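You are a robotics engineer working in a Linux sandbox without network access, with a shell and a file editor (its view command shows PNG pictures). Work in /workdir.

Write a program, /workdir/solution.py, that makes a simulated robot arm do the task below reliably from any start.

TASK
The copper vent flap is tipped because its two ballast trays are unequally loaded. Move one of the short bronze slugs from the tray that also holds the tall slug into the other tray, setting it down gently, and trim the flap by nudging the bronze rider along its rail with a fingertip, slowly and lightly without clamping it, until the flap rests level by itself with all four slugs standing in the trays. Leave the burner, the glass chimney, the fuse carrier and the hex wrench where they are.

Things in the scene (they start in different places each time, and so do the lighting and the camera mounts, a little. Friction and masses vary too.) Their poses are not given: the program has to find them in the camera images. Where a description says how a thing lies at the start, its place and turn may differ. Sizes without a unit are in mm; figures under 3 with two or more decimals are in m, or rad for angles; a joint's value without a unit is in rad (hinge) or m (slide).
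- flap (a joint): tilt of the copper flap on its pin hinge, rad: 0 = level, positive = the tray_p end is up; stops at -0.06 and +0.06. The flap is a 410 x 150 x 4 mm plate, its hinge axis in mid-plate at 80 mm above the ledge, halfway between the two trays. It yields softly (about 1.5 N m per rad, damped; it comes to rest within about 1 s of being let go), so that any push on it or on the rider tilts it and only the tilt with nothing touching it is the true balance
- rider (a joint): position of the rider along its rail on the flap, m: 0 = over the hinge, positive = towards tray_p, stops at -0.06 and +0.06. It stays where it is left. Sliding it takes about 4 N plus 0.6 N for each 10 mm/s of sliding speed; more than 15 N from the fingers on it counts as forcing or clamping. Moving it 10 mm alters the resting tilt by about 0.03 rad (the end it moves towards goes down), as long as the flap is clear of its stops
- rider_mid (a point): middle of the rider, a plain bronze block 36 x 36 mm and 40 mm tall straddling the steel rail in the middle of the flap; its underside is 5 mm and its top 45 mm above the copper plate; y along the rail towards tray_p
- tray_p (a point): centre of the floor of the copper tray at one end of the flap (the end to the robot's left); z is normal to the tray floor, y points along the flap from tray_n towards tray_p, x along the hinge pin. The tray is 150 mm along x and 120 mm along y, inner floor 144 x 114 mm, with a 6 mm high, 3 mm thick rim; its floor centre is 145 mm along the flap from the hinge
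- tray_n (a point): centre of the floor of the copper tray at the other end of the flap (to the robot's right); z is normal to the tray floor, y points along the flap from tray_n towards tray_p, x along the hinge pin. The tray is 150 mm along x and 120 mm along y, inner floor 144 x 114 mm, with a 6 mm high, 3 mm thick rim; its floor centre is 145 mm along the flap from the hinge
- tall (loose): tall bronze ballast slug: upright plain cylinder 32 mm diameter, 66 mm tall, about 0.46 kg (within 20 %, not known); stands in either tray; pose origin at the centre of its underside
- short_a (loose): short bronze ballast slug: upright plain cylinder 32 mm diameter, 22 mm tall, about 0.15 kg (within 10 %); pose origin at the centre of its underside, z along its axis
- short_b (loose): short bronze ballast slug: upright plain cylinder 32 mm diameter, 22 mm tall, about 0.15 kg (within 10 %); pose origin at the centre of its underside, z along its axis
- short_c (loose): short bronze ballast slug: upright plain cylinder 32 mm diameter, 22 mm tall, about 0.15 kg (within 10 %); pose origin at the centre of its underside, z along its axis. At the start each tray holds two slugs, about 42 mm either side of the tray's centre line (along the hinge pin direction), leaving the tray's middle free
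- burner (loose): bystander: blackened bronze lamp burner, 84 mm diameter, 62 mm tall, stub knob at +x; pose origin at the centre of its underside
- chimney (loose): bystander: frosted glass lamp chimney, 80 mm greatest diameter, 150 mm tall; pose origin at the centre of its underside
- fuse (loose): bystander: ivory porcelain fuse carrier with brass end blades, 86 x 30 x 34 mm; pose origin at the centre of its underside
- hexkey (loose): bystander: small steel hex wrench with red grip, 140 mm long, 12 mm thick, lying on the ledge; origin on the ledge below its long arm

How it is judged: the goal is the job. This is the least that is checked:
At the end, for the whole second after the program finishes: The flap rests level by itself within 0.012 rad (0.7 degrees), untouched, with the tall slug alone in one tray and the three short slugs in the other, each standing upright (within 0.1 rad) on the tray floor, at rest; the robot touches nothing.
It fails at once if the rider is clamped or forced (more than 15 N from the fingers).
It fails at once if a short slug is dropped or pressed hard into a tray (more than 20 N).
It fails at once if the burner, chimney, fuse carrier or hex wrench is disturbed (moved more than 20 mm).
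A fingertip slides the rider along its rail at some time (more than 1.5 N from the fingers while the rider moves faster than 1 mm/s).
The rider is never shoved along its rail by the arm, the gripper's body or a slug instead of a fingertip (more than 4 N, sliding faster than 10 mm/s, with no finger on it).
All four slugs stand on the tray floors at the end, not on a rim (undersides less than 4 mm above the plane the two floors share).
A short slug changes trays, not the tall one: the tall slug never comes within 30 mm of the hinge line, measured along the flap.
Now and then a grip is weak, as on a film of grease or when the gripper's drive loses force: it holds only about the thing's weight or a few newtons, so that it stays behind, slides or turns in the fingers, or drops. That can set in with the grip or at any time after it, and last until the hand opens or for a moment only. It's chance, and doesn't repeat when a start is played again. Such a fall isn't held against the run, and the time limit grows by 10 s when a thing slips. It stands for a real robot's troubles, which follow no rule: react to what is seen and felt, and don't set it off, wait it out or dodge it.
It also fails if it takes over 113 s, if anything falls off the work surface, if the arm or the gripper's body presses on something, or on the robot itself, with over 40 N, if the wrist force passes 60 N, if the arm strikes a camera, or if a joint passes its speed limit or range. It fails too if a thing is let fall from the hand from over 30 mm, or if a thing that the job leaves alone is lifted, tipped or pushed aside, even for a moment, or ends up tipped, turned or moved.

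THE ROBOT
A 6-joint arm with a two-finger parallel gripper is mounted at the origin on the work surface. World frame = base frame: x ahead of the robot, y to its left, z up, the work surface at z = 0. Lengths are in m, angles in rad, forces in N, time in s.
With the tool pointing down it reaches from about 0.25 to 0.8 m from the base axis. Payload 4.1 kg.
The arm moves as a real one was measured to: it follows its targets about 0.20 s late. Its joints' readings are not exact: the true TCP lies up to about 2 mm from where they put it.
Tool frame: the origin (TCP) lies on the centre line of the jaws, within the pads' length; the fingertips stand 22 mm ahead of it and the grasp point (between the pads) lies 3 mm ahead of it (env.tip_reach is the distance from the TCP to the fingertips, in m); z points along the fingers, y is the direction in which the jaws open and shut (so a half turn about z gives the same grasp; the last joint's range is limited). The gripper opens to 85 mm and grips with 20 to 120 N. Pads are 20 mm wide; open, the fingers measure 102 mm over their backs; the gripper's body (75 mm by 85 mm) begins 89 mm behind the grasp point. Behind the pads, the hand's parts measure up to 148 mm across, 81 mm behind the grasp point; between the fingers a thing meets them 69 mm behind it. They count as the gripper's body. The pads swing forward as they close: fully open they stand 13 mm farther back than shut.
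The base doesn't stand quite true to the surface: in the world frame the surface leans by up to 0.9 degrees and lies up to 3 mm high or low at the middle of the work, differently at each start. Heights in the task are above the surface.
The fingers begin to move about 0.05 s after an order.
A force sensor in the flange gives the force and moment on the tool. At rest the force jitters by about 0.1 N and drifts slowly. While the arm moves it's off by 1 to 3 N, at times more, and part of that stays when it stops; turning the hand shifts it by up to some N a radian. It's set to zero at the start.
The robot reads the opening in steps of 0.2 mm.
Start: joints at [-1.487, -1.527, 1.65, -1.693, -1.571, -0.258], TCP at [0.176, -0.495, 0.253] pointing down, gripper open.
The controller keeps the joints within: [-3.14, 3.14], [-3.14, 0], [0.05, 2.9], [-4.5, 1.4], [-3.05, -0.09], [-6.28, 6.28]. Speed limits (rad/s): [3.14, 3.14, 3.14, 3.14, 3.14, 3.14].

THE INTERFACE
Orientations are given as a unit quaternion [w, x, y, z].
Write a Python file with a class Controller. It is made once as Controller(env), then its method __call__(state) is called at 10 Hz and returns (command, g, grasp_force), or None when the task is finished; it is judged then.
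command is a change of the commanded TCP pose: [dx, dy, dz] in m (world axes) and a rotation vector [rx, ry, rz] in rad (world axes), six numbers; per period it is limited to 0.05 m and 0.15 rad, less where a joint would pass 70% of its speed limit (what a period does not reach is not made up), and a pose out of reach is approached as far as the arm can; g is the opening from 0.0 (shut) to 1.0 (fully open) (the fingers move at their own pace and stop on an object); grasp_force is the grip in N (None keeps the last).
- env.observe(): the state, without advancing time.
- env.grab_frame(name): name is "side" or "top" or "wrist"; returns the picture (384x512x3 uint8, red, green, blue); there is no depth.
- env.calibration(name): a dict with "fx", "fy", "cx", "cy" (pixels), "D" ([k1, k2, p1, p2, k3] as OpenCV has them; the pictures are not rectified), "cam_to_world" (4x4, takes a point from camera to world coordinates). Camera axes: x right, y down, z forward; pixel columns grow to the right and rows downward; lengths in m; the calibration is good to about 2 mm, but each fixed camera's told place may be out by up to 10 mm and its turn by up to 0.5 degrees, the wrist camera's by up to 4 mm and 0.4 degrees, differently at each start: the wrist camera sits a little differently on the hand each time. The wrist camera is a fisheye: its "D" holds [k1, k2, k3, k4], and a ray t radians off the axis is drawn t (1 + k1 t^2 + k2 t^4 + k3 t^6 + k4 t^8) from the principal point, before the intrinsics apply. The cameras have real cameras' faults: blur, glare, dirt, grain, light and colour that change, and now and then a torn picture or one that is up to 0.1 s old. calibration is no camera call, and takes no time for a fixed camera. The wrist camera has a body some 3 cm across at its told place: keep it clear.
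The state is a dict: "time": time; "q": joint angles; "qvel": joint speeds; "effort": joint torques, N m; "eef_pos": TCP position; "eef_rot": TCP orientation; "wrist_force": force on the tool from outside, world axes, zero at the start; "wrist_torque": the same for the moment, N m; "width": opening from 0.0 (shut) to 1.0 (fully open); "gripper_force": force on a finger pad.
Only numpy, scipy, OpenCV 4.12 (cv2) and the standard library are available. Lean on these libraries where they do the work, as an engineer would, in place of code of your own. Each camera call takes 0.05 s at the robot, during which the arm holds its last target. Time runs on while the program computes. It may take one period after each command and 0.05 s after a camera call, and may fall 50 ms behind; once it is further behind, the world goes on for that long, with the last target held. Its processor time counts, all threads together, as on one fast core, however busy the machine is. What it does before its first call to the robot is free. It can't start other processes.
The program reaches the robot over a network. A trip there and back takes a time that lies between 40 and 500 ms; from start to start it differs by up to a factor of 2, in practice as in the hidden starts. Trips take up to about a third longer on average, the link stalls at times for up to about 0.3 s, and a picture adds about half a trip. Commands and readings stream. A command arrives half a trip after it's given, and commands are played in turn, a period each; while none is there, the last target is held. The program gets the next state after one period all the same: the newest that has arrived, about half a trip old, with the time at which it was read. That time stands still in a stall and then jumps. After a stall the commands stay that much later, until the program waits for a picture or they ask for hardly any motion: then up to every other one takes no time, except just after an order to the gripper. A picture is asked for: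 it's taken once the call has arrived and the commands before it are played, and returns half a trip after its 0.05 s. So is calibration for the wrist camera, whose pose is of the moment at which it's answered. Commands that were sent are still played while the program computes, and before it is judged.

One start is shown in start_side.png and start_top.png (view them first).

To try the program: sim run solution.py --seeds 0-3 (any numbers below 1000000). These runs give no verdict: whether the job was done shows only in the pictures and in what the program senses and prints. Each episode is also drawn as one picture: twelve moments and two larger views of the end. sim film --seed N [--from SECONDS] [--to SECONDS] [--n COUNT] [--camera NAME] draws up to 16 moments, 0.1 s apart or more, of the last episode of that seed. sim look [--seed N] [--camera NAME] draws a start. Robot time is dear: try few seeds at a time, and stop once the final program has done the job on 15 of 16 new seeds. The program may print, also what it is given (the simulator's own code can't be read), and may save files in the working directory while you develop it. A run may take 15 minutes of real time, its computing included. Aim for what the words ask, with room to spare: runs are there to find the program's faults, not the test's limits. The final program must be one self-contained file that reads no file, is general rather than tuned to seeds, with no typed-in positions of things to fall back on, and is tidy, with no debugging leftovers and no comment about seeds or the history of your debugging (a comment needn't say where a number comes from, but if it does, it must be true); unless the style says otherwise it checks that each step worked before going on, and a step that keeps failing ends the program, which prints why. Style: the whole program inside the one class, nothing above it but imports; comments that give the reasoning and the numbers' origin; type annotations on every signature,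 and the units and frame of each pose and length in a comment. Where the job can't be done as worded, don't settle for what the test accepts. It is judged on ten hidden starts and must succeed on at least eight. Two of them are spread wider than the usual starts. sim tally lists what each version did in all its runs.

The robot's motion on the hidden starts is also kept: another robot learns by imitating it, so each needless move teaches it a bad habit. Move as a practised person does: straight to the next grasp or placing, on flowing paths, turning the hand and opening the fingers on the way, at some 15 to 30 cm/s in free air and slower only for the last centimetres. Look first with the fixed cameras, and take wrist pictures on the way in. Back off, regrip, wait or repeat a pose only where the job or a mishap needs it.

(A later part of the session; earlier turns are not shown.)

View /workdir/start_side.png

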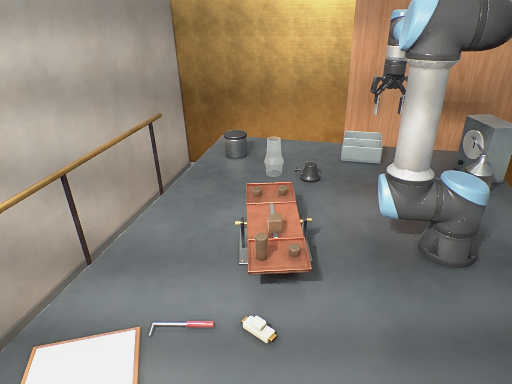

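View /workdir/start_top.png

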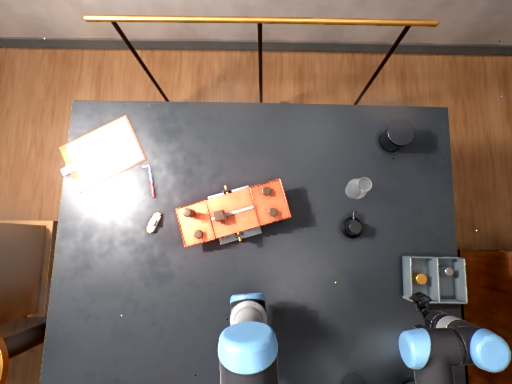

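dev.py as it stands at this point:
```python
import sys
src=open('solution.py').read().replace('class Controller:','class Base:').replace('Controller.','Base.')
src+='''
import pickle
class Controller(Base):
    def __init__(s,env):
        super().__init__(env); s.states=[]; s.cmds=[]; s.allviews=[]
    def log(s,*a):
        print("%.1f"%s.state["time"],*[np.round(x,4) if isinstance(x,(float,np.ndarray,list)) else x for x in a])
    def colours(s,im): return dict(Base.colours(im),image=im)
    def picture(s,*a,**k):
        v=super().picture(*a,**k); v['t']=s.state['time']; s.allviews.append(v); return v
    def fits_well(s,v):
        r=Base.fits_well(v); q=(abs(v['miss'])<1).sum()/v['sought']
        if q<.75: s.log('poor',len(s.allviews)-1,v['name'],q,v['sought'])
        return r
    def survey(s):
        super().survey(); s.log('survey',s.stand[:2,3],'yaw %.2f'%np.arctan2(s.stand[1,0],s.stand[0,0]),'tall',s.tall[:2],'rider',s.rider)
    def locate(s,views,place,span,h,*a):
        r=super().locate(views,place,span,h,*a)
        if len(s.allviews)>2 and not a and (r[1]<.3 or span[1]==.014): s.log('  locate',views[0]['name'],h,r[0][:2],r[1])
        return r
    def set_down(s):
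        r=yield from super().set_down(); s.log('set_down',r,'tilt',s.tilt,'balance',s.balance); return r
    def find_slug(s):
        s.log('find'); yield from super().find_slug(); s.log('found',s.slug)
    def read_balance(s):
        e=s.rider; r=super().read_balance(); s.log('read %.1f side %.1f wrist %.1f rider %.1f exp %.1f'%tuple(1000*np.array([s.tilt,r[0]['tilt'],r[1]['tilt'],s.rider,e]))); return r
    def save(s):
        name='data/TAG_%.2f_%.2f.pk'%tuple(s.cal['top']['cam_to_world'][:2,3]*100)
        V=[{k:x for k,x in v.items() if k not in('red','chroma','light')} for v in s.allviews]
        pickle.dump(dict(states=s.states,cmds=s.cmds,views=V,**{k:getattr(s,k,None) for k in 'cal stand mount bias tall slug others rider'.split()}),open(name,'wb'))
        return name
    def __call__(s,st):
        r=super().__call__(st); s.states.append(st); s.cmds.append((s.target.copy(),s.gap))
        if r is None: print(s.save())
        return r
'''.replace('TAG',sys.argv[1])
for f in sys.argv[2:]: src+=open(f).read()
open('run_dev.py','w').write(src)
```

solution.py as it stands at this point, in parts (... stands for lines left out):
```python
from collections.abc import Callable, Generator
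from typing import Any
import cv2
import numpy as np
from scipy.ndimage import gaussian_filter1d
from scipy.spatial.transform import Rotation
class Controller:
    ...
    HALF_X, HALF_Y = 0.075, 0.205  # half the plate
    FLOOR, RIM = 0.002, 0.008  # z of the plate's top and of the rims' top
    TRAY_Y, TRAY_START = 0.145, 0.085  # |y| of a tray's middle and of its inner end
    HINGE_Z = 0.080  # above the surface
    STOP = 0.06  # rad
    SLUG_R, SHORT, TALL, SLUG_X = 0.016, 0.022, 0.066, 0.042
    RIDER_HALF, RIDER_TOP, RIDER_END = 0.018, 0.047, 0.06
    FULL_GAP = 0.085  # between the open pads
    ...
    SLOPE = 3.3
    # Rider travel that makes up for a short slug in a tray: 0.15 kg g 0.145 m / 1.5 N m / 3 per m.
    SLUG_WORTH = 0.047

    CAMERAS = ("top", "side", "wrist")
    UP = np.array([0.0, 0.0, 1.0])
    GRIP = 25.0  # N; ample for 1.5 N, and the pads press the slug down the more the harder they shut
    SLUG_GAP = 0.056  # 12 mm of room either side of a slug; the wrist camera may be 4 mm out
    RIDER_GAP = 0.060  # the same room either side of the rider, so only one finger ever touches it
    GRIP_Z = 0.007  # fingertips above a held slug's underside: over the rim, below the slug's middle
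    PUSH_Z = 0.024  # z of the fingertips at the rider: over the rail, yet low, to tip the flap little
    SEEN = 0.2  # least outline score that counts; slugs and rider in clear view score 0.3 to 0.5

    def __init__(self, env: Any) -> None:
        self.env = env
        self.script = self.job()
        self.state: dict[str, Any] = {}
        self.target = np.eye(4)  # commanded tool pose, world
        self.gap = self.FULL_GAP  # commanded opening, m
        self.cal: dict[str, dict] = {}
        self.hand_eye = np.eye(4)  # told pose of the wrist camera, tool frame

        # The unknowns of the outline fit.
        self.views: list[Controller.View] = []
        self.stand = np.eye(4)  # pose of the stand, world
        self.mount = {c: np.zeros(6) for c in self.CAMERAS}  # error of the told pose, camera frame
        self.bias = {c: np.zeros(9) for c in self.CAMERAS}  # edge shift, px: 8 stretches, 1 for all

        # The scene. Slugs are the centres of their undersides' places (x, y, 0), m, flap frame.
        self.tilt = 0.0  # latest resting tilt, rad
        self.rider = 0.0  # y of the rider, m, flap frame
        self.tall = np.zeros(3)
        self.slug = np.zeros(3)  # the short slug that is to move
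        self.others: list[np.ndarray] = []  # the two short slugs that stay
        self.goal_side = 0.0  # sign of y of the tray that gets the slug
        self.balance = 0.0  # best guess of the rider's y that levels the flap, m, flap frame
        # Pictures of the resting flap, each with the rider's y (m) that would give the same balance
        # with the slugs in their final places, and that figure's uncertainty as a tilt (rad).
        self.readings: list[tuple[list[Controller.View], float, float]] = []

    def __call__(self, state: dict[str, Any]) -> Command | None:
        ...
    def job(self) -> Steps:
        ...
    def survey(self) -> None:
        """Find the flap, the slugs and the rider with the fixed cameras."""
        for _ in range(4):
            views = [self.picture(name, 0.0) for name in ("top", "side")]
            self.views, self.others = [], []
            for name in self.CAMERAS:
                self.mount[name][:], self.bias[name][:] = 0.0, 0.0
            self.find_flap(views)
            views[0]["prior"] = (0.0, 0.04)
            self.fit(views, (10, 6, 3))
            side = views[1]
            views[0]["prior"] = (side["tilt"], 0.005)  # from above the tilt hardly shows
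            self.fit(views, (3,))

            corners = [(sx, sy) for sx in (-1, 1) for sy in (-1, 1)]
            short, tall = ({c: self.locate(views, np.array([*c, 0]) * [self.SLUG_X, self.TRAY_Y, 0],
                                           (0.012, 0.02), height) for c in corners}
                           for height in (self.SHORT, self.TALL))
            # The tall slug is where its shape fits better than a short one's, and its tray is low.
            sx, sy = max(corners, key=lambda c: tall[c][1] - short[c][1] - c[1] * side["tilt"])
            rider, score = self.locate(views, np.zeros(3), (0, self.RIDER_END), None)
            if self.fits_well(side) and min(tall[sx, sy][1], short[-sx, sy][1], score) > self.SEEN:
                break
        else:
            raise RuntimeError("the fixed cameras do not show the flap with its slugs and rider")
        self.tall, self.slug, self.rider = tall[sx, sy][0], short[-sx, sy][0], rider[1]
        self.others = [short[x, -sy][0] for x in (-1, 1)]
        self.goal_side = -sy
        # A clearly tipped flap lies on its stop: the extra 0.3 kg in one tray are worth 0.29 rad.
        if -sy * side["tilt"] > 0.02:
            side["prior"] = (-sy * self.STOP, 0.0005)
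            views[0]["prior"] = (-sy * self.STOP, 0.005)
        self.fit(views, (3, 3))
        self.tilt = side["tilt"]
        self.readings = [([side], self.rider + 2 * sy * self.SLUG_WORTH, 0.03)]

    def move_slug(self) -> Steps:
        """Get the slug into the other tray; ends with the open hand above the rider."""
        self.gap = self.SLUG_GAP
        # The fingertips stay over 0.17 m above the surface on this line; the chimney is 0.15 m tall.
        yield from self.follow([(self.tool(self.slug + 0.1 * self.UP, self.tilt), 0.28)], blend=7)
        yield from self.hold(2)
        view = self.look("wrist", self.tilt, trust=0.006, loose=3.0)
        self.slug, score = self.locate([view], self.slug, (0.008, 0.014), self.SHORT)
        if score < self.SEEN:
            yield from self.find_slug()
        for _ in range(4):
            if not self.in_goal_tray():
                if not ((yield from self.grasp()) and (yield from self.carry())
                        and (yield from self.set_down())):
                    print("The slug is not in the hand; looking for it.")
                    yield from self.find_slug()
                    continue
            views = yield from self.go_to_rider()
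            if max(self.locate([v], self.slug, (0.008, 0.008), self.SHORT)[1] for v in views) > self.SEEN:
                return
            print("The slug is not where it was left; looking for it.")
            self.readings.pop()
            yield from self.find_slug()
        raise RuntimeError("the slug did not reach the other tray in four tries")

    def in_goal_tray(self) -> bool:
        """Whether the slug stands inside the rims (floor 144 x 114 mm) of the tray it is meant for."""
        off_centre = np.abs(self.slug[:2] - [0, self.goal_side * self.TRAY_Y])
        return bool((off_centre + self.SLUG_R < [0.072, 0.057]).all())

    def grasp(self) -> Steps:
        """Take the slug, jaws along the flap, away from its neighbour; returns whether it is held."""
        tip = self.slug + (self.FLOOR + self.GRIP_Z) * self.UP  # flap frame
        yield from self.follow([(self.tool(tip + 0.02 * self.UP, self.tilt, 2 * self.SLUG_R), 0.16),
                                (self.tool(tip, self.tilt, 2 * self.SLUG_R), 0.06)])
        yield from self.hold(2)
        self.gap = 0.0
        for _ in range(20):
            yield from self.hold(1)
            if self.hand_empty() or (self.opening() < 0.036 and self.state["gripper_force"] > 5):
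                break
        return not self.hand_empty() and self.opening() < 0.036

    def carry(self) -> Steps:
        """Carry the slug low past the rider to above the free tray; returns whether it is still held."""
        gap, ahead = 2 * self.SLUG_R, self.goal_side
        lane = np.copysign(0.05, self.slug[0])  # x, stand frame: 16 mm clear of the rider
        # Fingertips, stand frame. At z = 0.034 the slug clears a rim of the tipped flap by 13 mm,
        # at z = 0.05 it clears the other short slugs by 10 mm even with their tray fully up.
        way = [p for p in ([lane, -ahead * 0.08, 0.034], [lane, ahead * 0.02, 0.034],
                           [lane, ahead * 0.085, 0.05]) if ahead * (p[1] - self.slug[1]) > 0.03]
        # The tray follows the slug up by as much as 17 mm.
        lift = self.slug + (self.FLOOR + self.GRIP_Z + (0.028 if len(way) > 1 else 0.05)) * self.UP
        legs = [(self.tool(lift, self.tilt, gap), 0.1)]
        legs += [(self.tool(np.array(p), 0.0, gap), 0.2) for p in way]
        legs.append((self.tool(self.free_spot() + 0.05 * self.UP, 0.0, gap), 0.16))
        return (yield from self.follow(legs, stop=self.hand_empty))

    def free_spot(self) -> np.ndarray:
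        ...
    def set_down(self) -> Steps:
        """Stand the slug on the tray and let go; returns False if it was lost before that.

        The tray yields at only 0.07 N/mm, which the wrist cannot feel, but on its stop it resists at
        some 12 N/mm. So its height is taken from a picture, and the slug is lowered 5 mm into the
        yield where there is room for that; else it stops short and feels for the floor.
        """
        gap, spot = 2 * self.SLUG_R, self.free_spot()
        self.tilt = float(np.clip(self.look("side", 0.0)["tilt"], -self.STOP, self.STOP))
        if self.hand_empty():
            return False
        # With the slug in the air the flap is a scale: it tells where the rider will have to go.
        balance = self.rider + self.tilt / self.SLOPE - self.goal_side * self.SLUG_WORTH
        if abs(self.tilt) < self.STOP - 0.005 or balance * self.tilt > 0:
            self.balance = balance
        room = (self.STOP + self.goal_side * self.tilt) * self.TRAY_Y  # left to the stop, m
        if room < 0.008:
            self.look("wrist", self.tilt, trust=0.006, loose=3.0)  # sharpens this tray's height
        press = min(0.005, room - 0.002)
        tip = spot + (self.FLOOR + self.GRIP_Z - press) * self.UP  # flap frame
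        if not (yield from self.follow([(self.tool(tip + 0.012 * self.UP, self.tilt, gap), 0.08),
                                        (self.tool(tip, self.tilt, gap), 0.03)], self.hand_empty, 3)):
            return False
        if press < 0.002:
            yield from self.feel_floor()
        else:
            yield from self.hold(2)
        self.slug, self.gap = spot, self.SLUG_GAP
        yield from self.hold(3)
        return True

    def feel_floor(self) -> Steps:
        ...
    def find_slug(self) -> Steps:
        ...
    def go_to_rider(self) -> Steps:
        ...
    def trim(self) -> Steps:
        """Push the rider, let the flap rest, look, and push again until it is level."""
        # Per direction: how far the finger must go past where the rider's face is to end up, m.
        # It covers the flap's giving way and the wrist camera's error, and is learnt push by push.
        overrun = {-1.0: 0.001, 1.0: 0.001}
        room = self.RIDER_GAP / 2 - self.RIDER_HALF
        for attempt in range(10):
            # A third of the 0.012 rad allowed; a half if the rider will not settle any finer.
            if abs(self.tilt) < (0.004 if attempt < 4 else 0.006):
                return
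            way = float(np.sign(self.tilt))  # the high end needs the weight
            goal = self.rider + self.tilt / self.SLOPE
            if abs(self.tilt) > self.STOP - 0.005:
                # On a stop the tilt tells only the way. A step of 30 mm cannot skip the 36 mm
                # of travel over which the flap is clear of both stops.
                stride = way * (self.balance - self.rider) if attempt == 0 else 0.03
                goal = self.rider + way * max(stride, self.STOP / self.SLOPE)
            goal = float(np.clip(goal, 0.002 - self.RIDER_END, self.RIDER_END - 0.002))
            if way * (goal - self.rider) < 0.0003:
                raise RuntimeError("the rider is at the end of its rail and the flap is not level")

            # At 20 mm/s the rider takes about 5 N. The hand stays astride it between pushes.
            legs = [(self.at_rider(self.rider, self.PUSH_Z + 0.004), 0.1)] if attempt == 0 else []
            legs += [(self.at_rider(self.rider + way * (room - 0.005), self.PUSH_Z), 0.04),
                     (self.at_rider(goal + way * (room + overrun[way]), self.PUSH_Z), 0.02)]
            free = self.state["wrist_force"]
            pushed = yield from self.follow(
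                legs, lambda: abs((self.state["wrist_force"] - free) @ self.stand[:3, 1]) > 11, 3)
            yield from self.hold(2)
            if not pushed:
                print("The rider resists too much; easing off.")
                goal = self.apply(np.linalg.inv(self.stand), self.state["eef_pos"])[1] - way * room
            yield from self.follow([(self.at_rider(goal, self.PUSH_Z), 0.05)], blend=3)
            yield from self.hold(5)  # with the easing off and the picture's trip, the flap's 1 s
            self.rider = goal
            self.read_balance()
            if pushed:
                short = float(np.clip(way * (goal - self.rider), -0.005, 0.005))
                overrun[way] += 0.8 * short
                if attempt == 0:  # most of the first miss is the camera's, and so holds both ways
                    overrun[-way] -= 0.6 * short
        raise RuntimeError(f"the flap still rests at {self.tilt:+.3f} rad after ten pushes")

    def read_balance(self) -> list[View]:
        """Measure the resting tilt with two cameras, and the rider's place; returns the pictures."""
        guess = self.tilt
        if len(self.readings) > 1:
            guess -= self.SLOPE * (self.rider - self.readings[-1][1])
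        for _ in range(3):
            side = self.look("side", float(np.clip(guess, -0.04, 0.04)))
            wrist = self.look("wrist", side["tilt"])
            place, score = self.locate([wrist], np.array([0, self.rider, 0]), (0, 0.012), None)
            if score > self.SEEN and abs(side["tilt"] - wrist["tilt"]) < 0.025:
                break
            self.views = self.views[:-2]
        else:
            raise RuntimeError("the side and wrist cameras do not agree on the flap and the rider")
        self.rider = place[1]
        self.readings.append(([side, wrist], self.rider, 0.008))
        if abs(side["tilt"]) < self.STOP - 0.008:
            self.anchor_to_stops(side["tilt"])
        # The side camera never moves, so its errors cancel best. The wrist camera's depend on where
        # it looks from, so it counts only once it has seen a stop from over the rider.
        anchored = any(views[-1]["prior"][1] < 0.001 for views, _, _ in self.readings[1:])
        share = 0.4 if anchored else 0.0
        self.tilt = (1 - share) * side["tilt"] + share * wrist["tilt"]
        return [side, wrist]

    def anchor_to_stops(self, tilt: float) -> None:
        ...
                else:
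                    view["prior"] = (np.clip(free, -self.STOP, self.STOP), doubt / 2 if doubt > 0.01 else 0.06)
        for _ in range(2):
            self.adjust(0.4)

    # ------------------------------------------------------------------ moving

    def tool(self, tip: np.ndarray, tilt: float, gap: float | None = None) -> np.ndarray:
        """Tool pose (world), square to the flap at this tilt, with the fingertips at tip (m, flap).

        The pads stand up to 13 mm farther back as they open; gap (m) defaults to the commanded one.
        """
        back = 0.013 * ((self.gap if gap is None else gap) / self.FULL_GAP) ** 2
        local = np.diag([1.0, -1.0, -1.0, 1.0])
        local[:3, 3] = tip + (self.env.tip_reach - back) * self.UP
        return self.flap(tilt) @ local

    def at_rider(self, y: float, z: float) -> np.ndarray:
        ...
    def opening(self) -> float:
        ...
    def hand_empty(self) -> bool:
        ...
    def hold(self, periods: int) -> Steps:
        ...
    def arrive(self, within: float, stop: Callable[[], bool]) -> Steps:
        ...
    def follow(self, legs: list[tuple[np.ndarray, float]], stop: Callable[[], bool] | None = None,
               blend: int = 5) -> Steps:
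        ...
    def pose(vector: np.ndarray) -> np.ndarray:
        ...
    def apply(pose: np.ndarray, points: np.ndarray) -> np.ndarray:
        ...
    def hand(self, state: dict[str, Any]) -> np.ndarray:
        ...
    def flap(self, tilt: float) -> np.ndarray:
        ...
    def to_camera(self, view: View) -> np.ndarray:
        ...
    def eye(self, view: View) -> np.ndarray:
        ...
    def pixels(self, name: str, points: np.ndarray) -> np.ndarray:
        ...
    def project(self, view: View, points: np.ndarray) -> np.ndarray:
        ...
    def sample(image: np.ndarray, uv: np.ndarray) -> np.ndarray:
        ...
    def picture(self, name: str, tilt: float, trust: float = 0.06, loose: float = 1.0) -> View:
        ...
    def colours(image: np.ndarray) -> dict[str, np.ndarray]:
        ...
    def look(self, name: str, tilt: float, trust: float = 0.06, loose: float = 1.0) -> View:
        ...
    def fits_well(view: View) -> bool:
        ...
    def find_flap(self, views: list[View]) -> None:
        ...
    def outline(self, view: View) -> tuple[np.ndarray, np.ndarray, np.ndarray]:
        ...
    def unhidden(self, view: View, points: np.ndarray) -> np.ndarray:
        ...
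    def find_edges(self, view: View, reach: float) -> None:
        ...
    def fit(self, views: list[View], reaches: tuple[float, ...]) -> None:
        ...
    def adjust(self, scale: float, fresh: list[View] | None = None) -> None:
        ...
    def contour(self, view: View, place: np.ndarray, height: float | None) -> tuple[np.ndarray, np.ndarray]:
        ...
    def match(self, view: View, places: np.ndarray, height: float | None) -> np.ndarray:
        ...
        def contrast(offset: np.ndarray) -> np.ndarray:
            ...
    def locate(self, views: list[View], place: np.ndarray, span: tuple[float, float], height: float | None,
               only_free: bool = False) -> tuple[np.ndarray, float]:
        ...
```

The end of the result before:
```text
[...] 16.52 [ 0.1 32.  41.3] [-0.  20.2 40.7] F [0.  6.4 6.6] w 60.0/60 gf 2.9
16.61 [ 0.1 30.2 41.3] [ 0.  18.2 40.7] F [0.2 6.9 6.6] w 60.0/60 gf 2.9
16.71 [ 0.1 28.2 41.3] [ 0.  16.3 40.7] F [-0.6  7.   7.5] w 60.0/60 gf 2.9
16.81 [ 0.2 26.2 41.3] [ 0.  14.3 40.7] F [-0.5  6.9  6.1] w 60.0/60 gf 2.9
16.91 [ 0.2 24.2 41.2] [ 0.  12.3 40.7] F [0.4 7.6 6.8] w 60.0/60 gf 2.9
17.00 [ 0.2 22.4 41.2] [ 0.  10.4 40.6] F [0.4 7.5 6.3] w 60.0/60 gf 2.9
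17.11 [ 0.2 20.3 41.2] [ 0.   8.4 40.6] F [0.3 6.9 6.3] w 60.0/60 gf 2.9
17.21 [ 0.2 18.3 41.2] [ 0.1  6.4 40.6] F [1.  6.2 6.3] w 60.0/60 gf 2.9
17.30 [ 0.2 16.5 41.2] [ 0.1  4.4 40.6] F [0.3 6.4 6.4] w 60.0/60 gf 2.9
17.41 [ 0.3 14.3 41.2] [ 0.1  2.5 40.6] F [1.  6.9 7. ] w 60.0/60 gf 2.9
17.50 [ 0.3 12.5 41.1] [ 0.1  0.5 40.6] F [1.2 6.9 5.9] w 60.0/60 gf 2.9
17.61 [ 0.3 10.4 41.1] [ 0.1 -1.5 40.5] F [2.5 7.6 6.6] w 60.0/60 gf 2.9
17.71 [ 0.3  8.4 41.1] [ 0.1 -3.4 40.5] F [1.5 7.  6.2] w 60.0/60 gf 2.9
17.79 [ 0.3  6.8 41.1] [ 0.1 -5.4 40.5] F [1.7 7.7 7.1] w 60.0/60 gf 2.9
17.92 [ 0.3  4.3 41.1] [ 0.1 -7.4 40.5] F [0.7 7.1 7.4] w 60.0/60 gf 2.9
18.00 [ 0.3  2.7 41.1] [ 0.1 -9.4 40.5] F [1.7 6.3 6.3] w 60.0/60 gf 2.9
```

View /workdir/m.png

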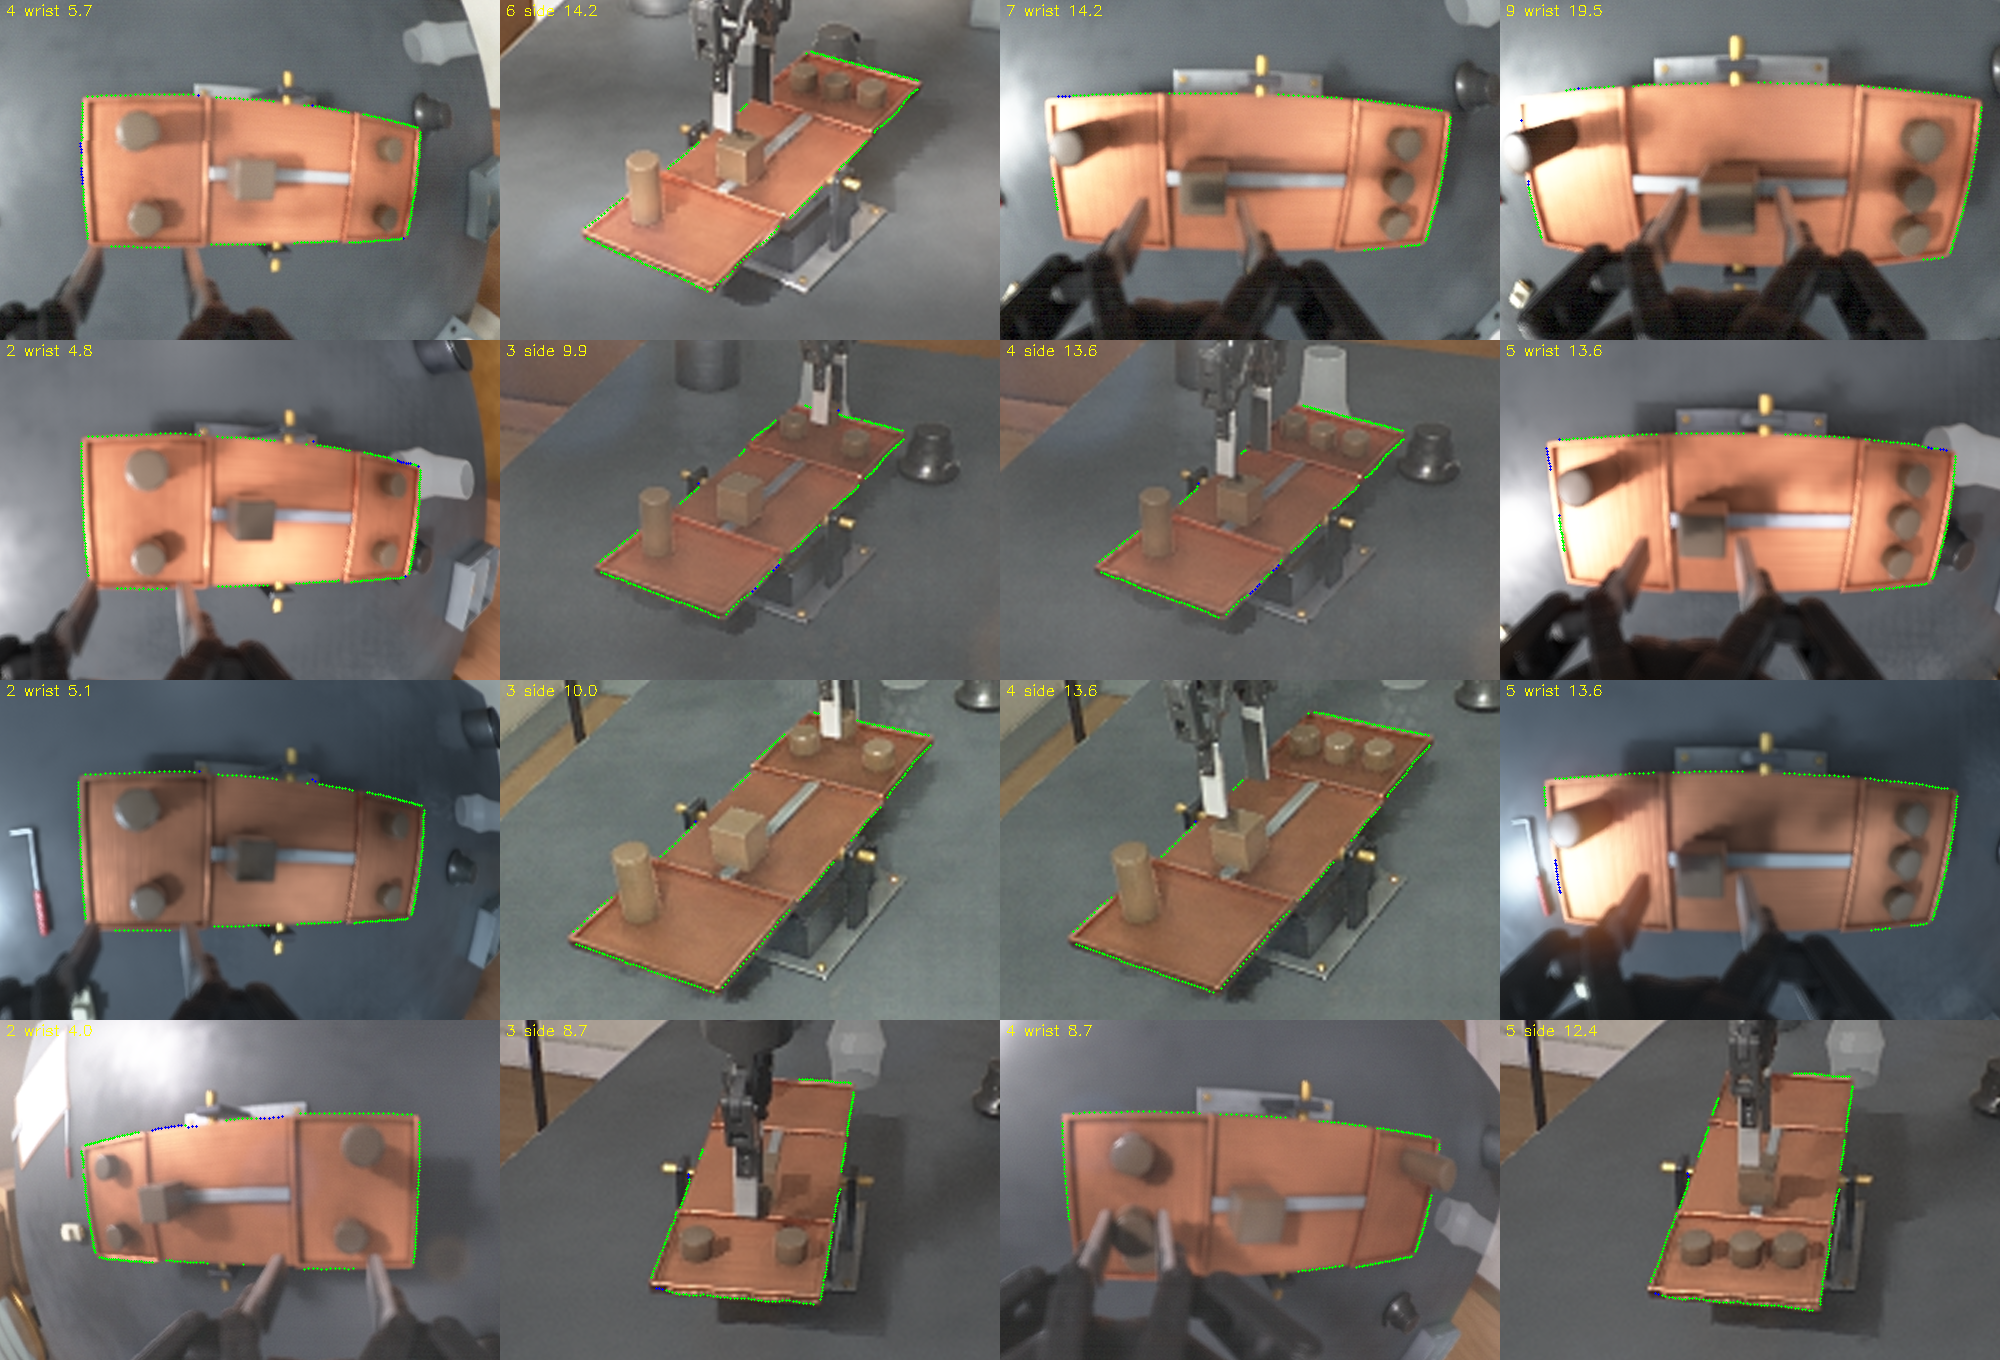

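```bash
cd /workdir; cat > t4.py <<'E'
import pickle,glob,cv2,numpy as np,sys
from solution import Controller as C
np.set_printoptions(precision=2,suppress=True,linewidth=250)
def load(f):
    d=pickle.load(open(f,'rb'));c=C(None)
    for k in 'cal stand mount bias tall slug others rider'.split(): setattr(c,k,d[k])
    for v in d['views']: v.update(C.colours(v['image']))
    return c,d
if __name__=='__main__':
  rows=[]
  for f in sorted(glob.glob('data/b_*')):
    c,d=load(f);V=[v for v in d['views'] if v['name']=='wrist' and v['gap']>.058]
    S=np.linalg.inv(c.stand)
    st=[s for s in d['states'] if s['time']>V[0]['t']+.5 and s['gripper_force']>1][0]
    ys=np.arange(.036,.062,.001);P=np.c_[0*ys,ys,0*ys]
    print(f,'touch',round(c.apply(S,st['eef_pos'])[1]*1000+13,1),'mount',c.mount['wrist']*1000,'jit',V[0]['jitter']*1000);m=c.match(V[0],P,None);print(ys[m.argmax()],m)
    row=[]
    for v in V[:2]:
      r=c.locate([v],np.zeros(3),(0,.06),None)[0];uv=c.project(v,c.contour(v,r,None)[0]+r);u=uv.mean(0).astype(int)
      for im in (v['image'][...,::-1],cv2.merge([np.clip(v['red']*400+40,0,255).astype(np.uint8)]*3)):
        im=cv2.resize(im[u[1]-35:u[1]+35,u[0]-45:u[0]+45],None,fx=4,fy=4,interpolation=cv2.INTER_CUBIC)
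        for e in uv: cv2.circle(im,tuple(((e-u+[45.5,35.5])*4).astype(int)),1,(0,255,0),-1)
        row.append(im)
    rows.append(np.hstack(row))
  cv2.imwrite('m.png',np.vstack(rows))
E
python3 t4.py
```

View /workdir/m.png

```text
data/b_36.62_-3.76.pk touch 50.5 mount [ 0.2  -1.31  1.91  0.42 -2.5   5.01] jit [-0.08 -0.01  0.06 -0.02 -0.09 -0.19]
0.05000000000000001 [0.2  0.2  0.2  0.23 0.26 0.28 0.28 0.27 0.25 0.25 0.28 0.33 0.38 0.42 0.44 0.43 0.42 0.4  0.37 0.36 0.34 0.31 0.26 0.21 0.22 0.19]
data/b_37.86_-1.45.pk touch 48.9 mount [ 0.47  0.21 -3.21 -2.56 -5.83  0.75] jit [-0.12 -0.17  0.19  0.12 -0.2  -0.08]
0.046000000000000006 [0.27 0.27 0.27 0.25 0.26 0.28 0.32 0.37 0.41 0.44 0.44 0.43 0.38 0.33 0.3  0.29 0.27 0.27 0.31 0.33 0.32 0.29 0.24 0.22 0.22 0.18]
data/b_40.66_-0.42.pk touch 53.9 mount [-0.25 -0.72 -0.73  0.35 -2.34 -0.27] jit [-0.08  0.05  0.03 -0.05 -0.11  0.08]
0.04900000000000001 [0.2  0.22 0.24 0.24 0.24 0.21 0.18 0.17 0.18 0.21 0.27 0.32 0.34 0.35 0.33 0.31 0.29 0.28 0.23 0.25 0.27 0.26 0.24 0.19 0.15 0.14]
data/b_41.94_-0.44.pk touch 48.9 mount [ 1.42  1.18 -1.09  3.59 -4.55 -3.51] jit [-0.18 -0.02  0.09  0.03 -0.22  0.19]
0.04700000000000001 [0.26 0.26 0.25 0.24 0.24 0.24 0.27 0.32 0.36 0.4  0.43 0.44 0.44 0.42 0.37 0.33 0.27 0.33 0.35 0.35 0.32 0.27 0.22 0.2  0.17 0.17]
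data/b_42.97_-2.88.pk touch 45.7 mount [ 0.27 -0.67  2.25  2.9  -1.83  3.2 ] jit [-0.03  0.17  0.04 -0.11 -0.06  0.  ]
0.042 [0.19 0.23 0.29 0.31 0.33 0.34 0.34 0.31 0.27 0.22 0.19 0.22 0.23 0.25 0.25 0.25 0.23 0.23 0.28 0.26 0.22 0.17 0.2  0.19 0.17 0.18]
data/b_43.10_-3.17.pk touch 49.2 mount [-0.54  0.07 -2.15  2.32 -5.67  5.85] jit [-0.14 -0.05 -0.16  0.04 -0.15 -0.05]
0.05200000000000001 [0.18 0.19 0.19 0.19 0.18 0.19 0.22 0.24 0.26 0.27 0.29 0.3  0.36 0.4  0.43 0.45 0.46 0.43 0.37 0.34 0.34 0.35 0.35 0.32 0.26 0.22]
```

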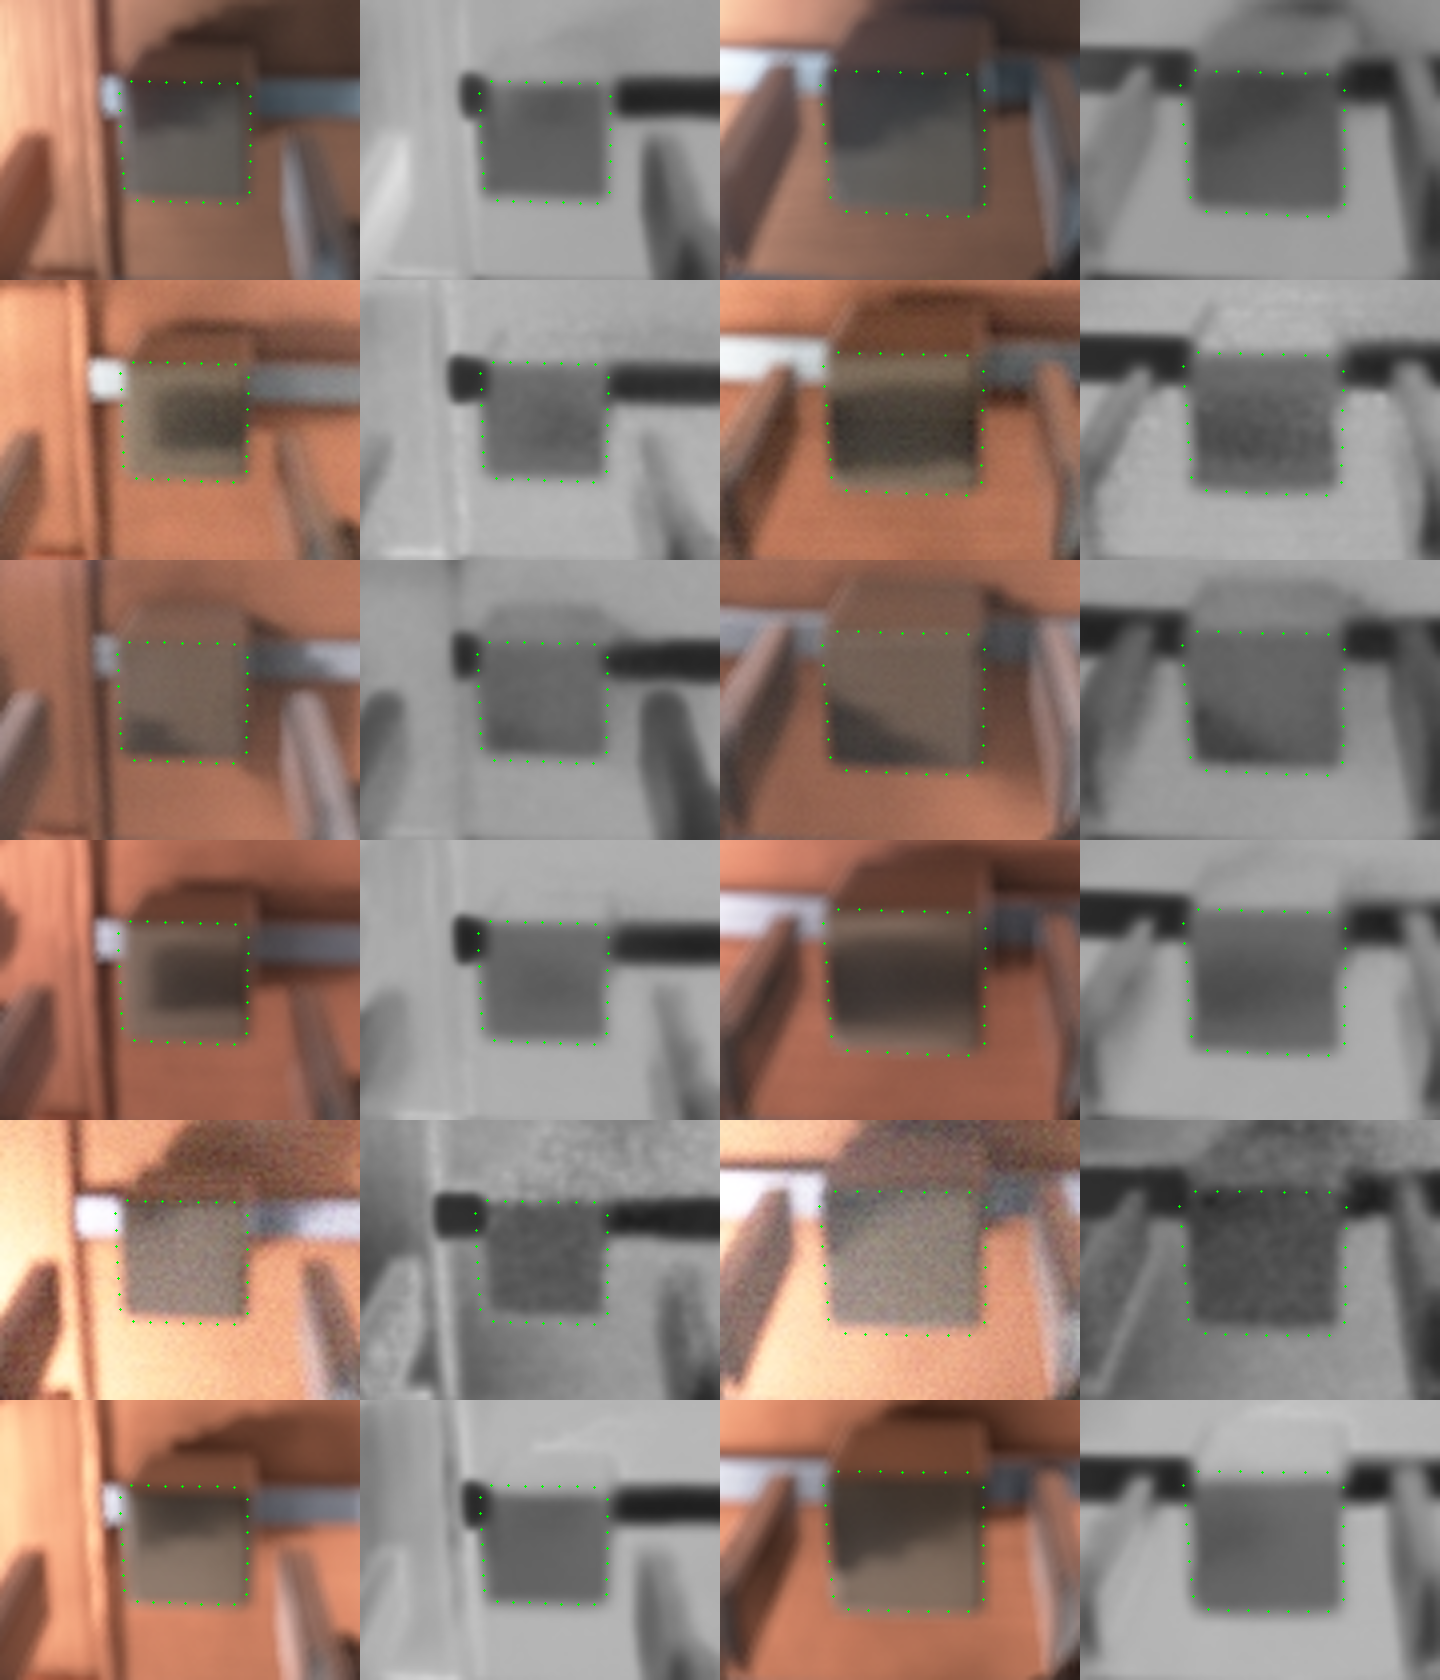

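```bash
cd /workdir; python3 - <<'E'
s=open('solution.py').read()
def rep(a,b):
    global s
    assert s.count(a)==1,(s.count(a),a); s=s.replace(a,b)
rep("RIDER_GAP = 0.060  # the same room either side of the rider, so only one finger ever touches it","RIDER_GAP = 0.064  # 14 mm either side of the rider, so that only one finger touches it at a time")
rep("        self.balance = 0.0  # best guess of the rider's y that levels the flap, m, flap frame\n","        self.unloaded: float | None = None  # resting tilt with the slug in the air, rad\n")
rep('''            rider, score = self.locate(views, np.zeros(3), (0, self.RIDER_END), None)
            if self.fits_well(side) and min(tall[sx, sy][1], short[-sx, sy][1], score) > self.SEEN:
''','''            rider, _ = self.locate(views, np.zeros(3), (0, self.RIDER_END), None)
            needed = ((tall[sx, sy][0], self.TALL), (short[-sx, sy][0], self.SHORT), (rider, None))
            if self.fits_well(side) and all(self.shows(views, *thing) for thing in needed):
''')
rep("            if max(self.locate([v], self.slug, (0.008, 0.008), self.SHORT)[1] for v in views) > self.SEEN:","            if self.shows(views, self.slug, self.SHORT):")
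rep('''        """Whether the slug stands inside the rims (floor 144 x 114 mm) of the tray it is meant for."""
        off_centre = np.abs(self.slug[:2] - [0, self.goal_side * self.TRAY_Y])
        return bool((off_centre + self.SLUG_R < [0.072, 0.057]).all())
''','''        """Whether the slug stands on the other tray's floor (144 x 114 mm), not on a rim or a slug."""
        off_centre = np.abs(self.slug[:2] - [0, self.goal_side * self.TRAY_Y])
        apart = min(np.linalg.norm(self.slug - p) for p in self.others) > 2 * self.SLUG_R
        return bool(apart and (off_centre + self.SLUG_R < [0.072, 0.057]).all())

    def jaw_turn(self) -> float:
        """The least turn (rad) from jaws along the flap that leaves the fingers 8 mm of room."""
        things = np.array([self.tall, *self.others, [0, self.rider, 0]])[:, :2]  # m, flap frame
        radii = np.array([self.SLUG_R] * 3 + [np.sqrt(2) * self.RIDER_HALF])
        # The open fingers from above: 20 mm wide and 9 mm thick; m, from the slug.
        reach = self.SLUG_GAP / 2 + 0.009
        corners = np.array([(x, y, 0) for x in (-0.01, 0, 0.01) for y in (-reach, -0.02, 0.02, reach)])

        def room(turn: float) -> float:
            fingers = (self.slug + Rotation.from_euler("z", turn).apply(corners))[:, None, :2]
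            return min(0.008, (np.linalg.norm(fingers - things, axis=-1) - radii).min())

        return max(np.radians([0, 30, -30, 60, -60, 90]), key=room)
''')
rep('''        """Take the slug, jaws along the flap, away from its neighbour; returns whether it is held."""
        tip = self.slug + (self.FLOOR + self.GRIP_Z) * self.UP  # flap frame
        yield from self.follow([(self.tool(tip + 0.02 * self.UP, self.tilt, 2 * self.SLUG_R), 0.16),
                                (self.tool(tip, self.tilt, 2 * self.SLUG_R), 0.06)])
        yield from self.hold(2)
        self.gap = 0.0
''','''        """Take the slug from above; returns whether it is held."""
        tip = self.slug + (self.FLOOR + self.GRIP_Z) * self.UP  # flap frame
        gap, turn = 2 * self.SLUG_R, self.jaw_turn()
        legs = [(self.tool(tip + 0.05 * self.UP, self.tilt, gap, turn), 0.16)] if turn else []
        yield from self.follow(legs + [(self.tool(tip + 0.02 * self.UP, self.tilt, gap, turn), 0.16),
                                       (self.tool(tip, self.tilt, gap, turn), 0.06)])
        # The pads swing forward as they shut: met at full speed, they knock the slug into the tray.
        for self.gap in (self.SLUG_GAP, 0.045, 0.037, 0.033, 0.030, 0.027):
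            yield from self.hold(1)
        self.gap = 0.0
''')
rep("lane = np.copysign(0.05, self.slug[0])  # x, stand frame: 16 mm clear of the rider","lane = np.copysign(0.046, self.slug[0])  # x, stand frame: 12 mm clear of the rider")
rep("        legs = [(self.tool(lift, self.tilt, gap), 0.1)]","        legs = [(self.tool(lift, self.tilt, gap, self.jaw_turn()), 0.1)]")
rep('''        # With the slug in the air the flap is a scale: it tells where the rider will have to go.
        balance = self.rider + self.tilt / self.SLOPE - self.goal_side * self.SLUG_WORTH
        if abs(self.tilt) < self.STOP - 0.005 or balance * self.tilt > 0:
            self.balance = balance
''','''        self.unloaded = self.tilt
''')
rep("        if press < 0.002:","        if press < 0.001:")
rep('''                stride = way * (self.balance - self.rider) if attempt == 0 else 0.03
''','''                stride = way * (self.first_guess() - self.rider) if attempt == 0 else 0.03
''')
rep('''            legs = [(self.at_rider(self.rider, self.PUSH_Z + 0.004), 0.1)] if attempt == 0 else []
''','''            legs = []
            if attempt == 0:
                middle = self.rider - 0.035 * self.tilt  # y of the rider's upper half, stand frame
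                legs = [(self.at_rider(middle, z), 0.1) for z in (self.RIDER_TOP + 0.012, self.PUSH_Z + 0.004)]
''')
rep('''    def read_balance(self)''','''    def first_guess(self) -> float:
        """Where the rider will level the flap (y, m, flap frame), before it has been moved.

        With the slug in the air the flap was a scale, or on a stop gave a bound. Without that,
        three short slugs weigh about what the tall one does, so the guess is over the hinge.
        """
        if self.unloaded is None:
            return 0.0
        guess = self.rider + self.unloaded / self.SLOPE - self.goal_side * self.SLUG_WORTH
        return guess if abs(self.unloaded) < self.STOP - 0.005 or guess * self.unloaded > 0 else 0.0

    def read_balance(self)''')
rep('''        guess = self.tilt
        if len(self.readings) > 1:
            guess -= self.SLOPE * (self.rider - self.readings[-1][1])
''','''        first = len(self.readings) == 1
        guess = self.tilt if first else self.tilt - self.SLOPE * (self.rider - self.readings[-1][1])
''')
rep('''            wrist = self.look("wrist", side["tilt"])
''','''            # The wrist camera's first picture from here takes its tilt from the side camera.
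            wrist = self.look("wrist", side["tilt"], trust=0.002 if first else 0.06)
''')
rep("(0, 0.012), None)","(0, 0.016), None)")
rep('''    def tool(self, tip: np.ndarray, tilt: float, gap: float | None = None) -> np.ndarray:''','''    def tool(self, tip: np.ndarray, tilt: float, gap: float | None = None, turn: float = 0.0) -> np.ndarray:''')
rep('''defaults to the commanded one.
''','''defaults to the commanded one.
        The jaws move along the flap, unless turned (rad) about its normal.
''')
rep("local = np.diag([1.0, -1.0, -1.0, 1.0])","local = self.pose(np.array([0, 0, 0, 0, 0, turn])) @ np.diag([1.0, -1.0, -1.0, 1.0])")
s+='''
    def shows(self, views: list[View], place: np.ndarray, height: float | None) -> bool:
        """Whether any one view shows the thing within 8 mm of place (m, flap frame); glare or the
        hand may well hide it from the other."""
        return any(self.locate([view], place, (0.008, 0.008), height)[1] > self.SEEN for view in views)
'''
open('solution.py','w').write(s)
s=open('dev.py').read()
rep(",'balance',s.balance","");rep("len(s.allviews)>2 and","len(s.allviews)>2 and span!=(.008,.008) and")
rep("    def set_down(s):","""    def shows(s,views,place,h):
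        q=[Base.locate(s,[v],place,(.008,.008),h)[1] for v in views]
        if max(q)<.3 or len(s.allviews)>4: s.log('  shows',h,q)
        return super().shows(views,place,h)
    def set_down(s):""")
open('dev.py','w').write(s)
E
cat > x_drop.txt <<'E'
    def carry(s):
        g=super().carry(); n=0
        first=not getattr(s,'did',0); s.did=1
        k=[0,9,14,18][int(abs(s.cal['top']['cam_to_world'][0,3])*1e5)%4]
        if first: s.log('DROP at',k)
        try:
            while True:
                c=next(g)
                if first and k<=n<k+(7 if k==0 else 3): c=(c[0],0.42,c[2])
                n+=1; yield c
        except StopIteration as e: return e.value
E
python3 dev.py c x_drop.txt; sim run run_dev.py --seeds 12-17
```

```text
seed 12: ran (42.9 s, 0.56 s of it while the program computed)
  peaks (forces smoothed over 0.04 s; joint_speed as a share of its limit): {'wrist_N': 8.05, 'joint_speed': 0.24}
  printed:
    0.0 survey [ 0.5013 -0.0012] yaw -0.23 tall [0.041  0.1447] rider 0.0567
    5.0   locate wrist 0.022 [-0.0443  0.1453] 0.4651
    7.7 DROP at 14
    The slug is not in the hand; looking for it.
    10.1 find
    13.6 found [-0.045 -0.012  0.   ]
    19.3 set_down True tilt -0.06
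    21.0 read -60.2 side -60.2 wrist -60.8 rider 54.0 exp 56.7
    21.0   shows 0.022 [0.4368 0.4313]
    27.3 read 56.4 side 56.4 wrist 59.9 rider 2.7 exp 0.0
    31.9 read -30.7 side -32.0 wrist -28.8 rider 30.3 exp 32.7
    35.7 read 6.5 side 5.7 wrist 7.6 rider 20.4 exp 21.0
    39.1 read -3.1 side -5.0 wrist -0.4 rider 22.3 exp 22.3
    Done: the flap rests at -0.0031 rad.
    data/c_38.64_0.35.pk
seed 13: ran (34.43 s, 0.53 s of it while the program computed)
  peaks (forces smoothed over 0.04 s; joint_speed as a share of its limit): {'wrist_N': 7.95, 'joint_speed': 0.31}
  printed:
    0.0 survey [0.5661 0.1138] yaw -0.17 tall [0.0393 0.1487] rider 0.042
    5.1   locate wrist 0.022 [-0.0427  0.147 ] 0.4747
    7.5 DROP at 18
    10.4 set_down False tilt -0.06
    The slug is not in the hand; looking for it.
    10.4 find
    13.5 found [-0.039  -0.1007  0.    ]
    20.4 set_down True tilt -0.0599
    22.1 read -59.6 side -59.6 wrist -60.3 rider 40.0 exp 42.0
    22.1   shows 0.022 [0.4531 0.4435]
    27.5 read -50.5 side -48.6 wrist -53.5 rider -1.0 exp 0.0
    31.1 read 2.1 side 4.1 wrist -0.8 rider -14.7 exp -16.3
    Done: the flap rests at +0.0021 rad.
    data/c_42.62_-1.90.pk
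seed 14: ran (33.51 s, 0.54 s of it while the program computed)
  peaks (forces smoothed over 0.04 s; joint_speed as a share of its limit): {'wrist_N': 8.47, 'joint_speed': 0.25}
  printed:
    0.0 survey [ 0.4961 -0.0953] yaw 0.26 tall [0.0443 0.149 ] rider 0.0533
    4.0   locate wrist 0.022 [-0.0397  0.142 ] 0.4217
    6.2 DROP at 0
    The slug is not in the hand; looking for it.
    7.3 find
    10.1 found [-0.0387  0.1443  0.    ]
    16.0 set_down True tilt -0.06
    17.7 read -60.9 side -60.9 wrist -62.0 rider 48.3 exp 53.3
    17.7   shows 0.022 [0.2721 0.3757]
    23.4 read -61.4 side -61.4 wrist -63.8 rider -2.0 exp 0.0
    27.6 read -4.3 side -2.8 wrist -6.5 rider -29.0 exp -32.0
    30.4 read -2.4 side -2.4 wrist -2.4 rider -30.0 exp -30.3
    Done: the flap rests at -0.0024 rad.
    data/c_40.31_-0.24.pk
seed 15: ran (31.48 s, 0.42 s of it while the program computed)
  peaks (forces smoothed over 0.04 s; joint_speed as a share of its limit): {'wrist_N': 7.95, 'joint_speed': 0.25}
  printed:
    0.0 survey [0.5428 0.149 ] yaw -0.32 tall [0.044  0.1423] rider 0.047
    5.1   locate wrist 0.022 [-0.0393  0.1477] 0.4678
    7.6 DROP at 0
    The slug is not in the hand; looking for it.
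    8.9 find
    12.1 found [-0.0393  0.1527  0.    ]
    18.1 set_down True tilt -0.0589
    19.8 read -59.6 side -59.6 wrist -60.3 rider 41.7 exp 47.0
    19.8   shows 0.022 [0.3266 0.4009]
    25.1 read -14.7 side -14.8 wrist -14.7 rider 3.3 exp 0.0
    28.2 read -3.0 side -2.9 wrist -3.2 rider 0.2 exp -1.1
    Done: the flap rests at -0.0030 rad.
    data/c_38.74_-2.33.pk
seed 16: ran (27.06 s, 0.43 s of it while the program computed)
  peaks (forces smoothed over 0.04 s; joint_speed as a share of its limit): {'wrist_N': 8.96, 'joint_speed': 0.2}
  printed:
    0.0 survey [ 0.5955 -0.136 ] yaw -0.11 tall [0.043  0.1427] rider 0.0447
    4.5   locate wrist 0.022 [-0.043   0.1467] 0.4466
    7.0 DROP at 9
    The slug is not in the hand; looking for it.
    8.8 find
    12.2 found [-0.046   0.0673  0.    ]
    18.0 set_down True tilt -0.0587
    19.7 read -23.8 side -23.8 wrist -24.3 rider 41.7 exp 44.7
    19.7   shows 0.022 [0.3443 0.3915]
    23.6 read -0.4 side -0.4 wrist -1.4 rider 33.8 exp 34.5
    Done: the flap rests at -0.0004 rad.
    data/c_39.19_-2.75.pk
seed 17: ran (38.02 s, 0.65 s of it while the program computed)
  peaks (forces smoothed over 0.04 s; joint_speed as a share of its limit): {'wrist_N': 8.48, 'joint_speed': 0.21}
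  printed:
    0.0 survey [ 0.5765 -0.1421] yaw -0.10 tall [0.0383 0.147 ] rider 0.0517
    4.1   locate wrist 0.022 [-0.044   0.1457] 0.4745
    6.5 DROP at 0
    The slug is not in the hand; looking for it.
    7.9 find
    10.9 found [-0.0443  0.1477  0.    ]
    16.9 set_down True tilt -0.06
    18.6 read -61.4 side -61.4 wrist -61.7 rider 48.0 exp 51.7
    18.6   shows 0.022 [0.3222 0.4286]
    24.2 read -55.1 side -55.1 wrist -54.6 rider 1.0 exp 0.0
    28.5 read 40.2 side 40.3 wrist 40.1 rider -27.0 exp -29.0
    31.8 read -5.9 side -7.4 wrist -3.7 rider -14.5 exp -14.8
    34.8 read 0.8 side 0.0 wrist 1.9 rider -15.6 exp -16.3
    Done: the flap rests at +0.0008 rad.
    data/c_41.27_-1.38.pk
seed 12 drawn, picture: /workdir/pics/film_34_12.png
seed 13 drawn, picture: /workdir/pics/film_34_13.png
seed 14 drawn, picture: /workdir/pics/film_34_14.png
seed 15 drawn, picture: /workdir/pics/film_34_15.png
seed 16 drawn, picture: /workdir/pics/film_34_16.png
seed 17 drawn, picture: /workdir/pics/film_34_17.png
6 run
```

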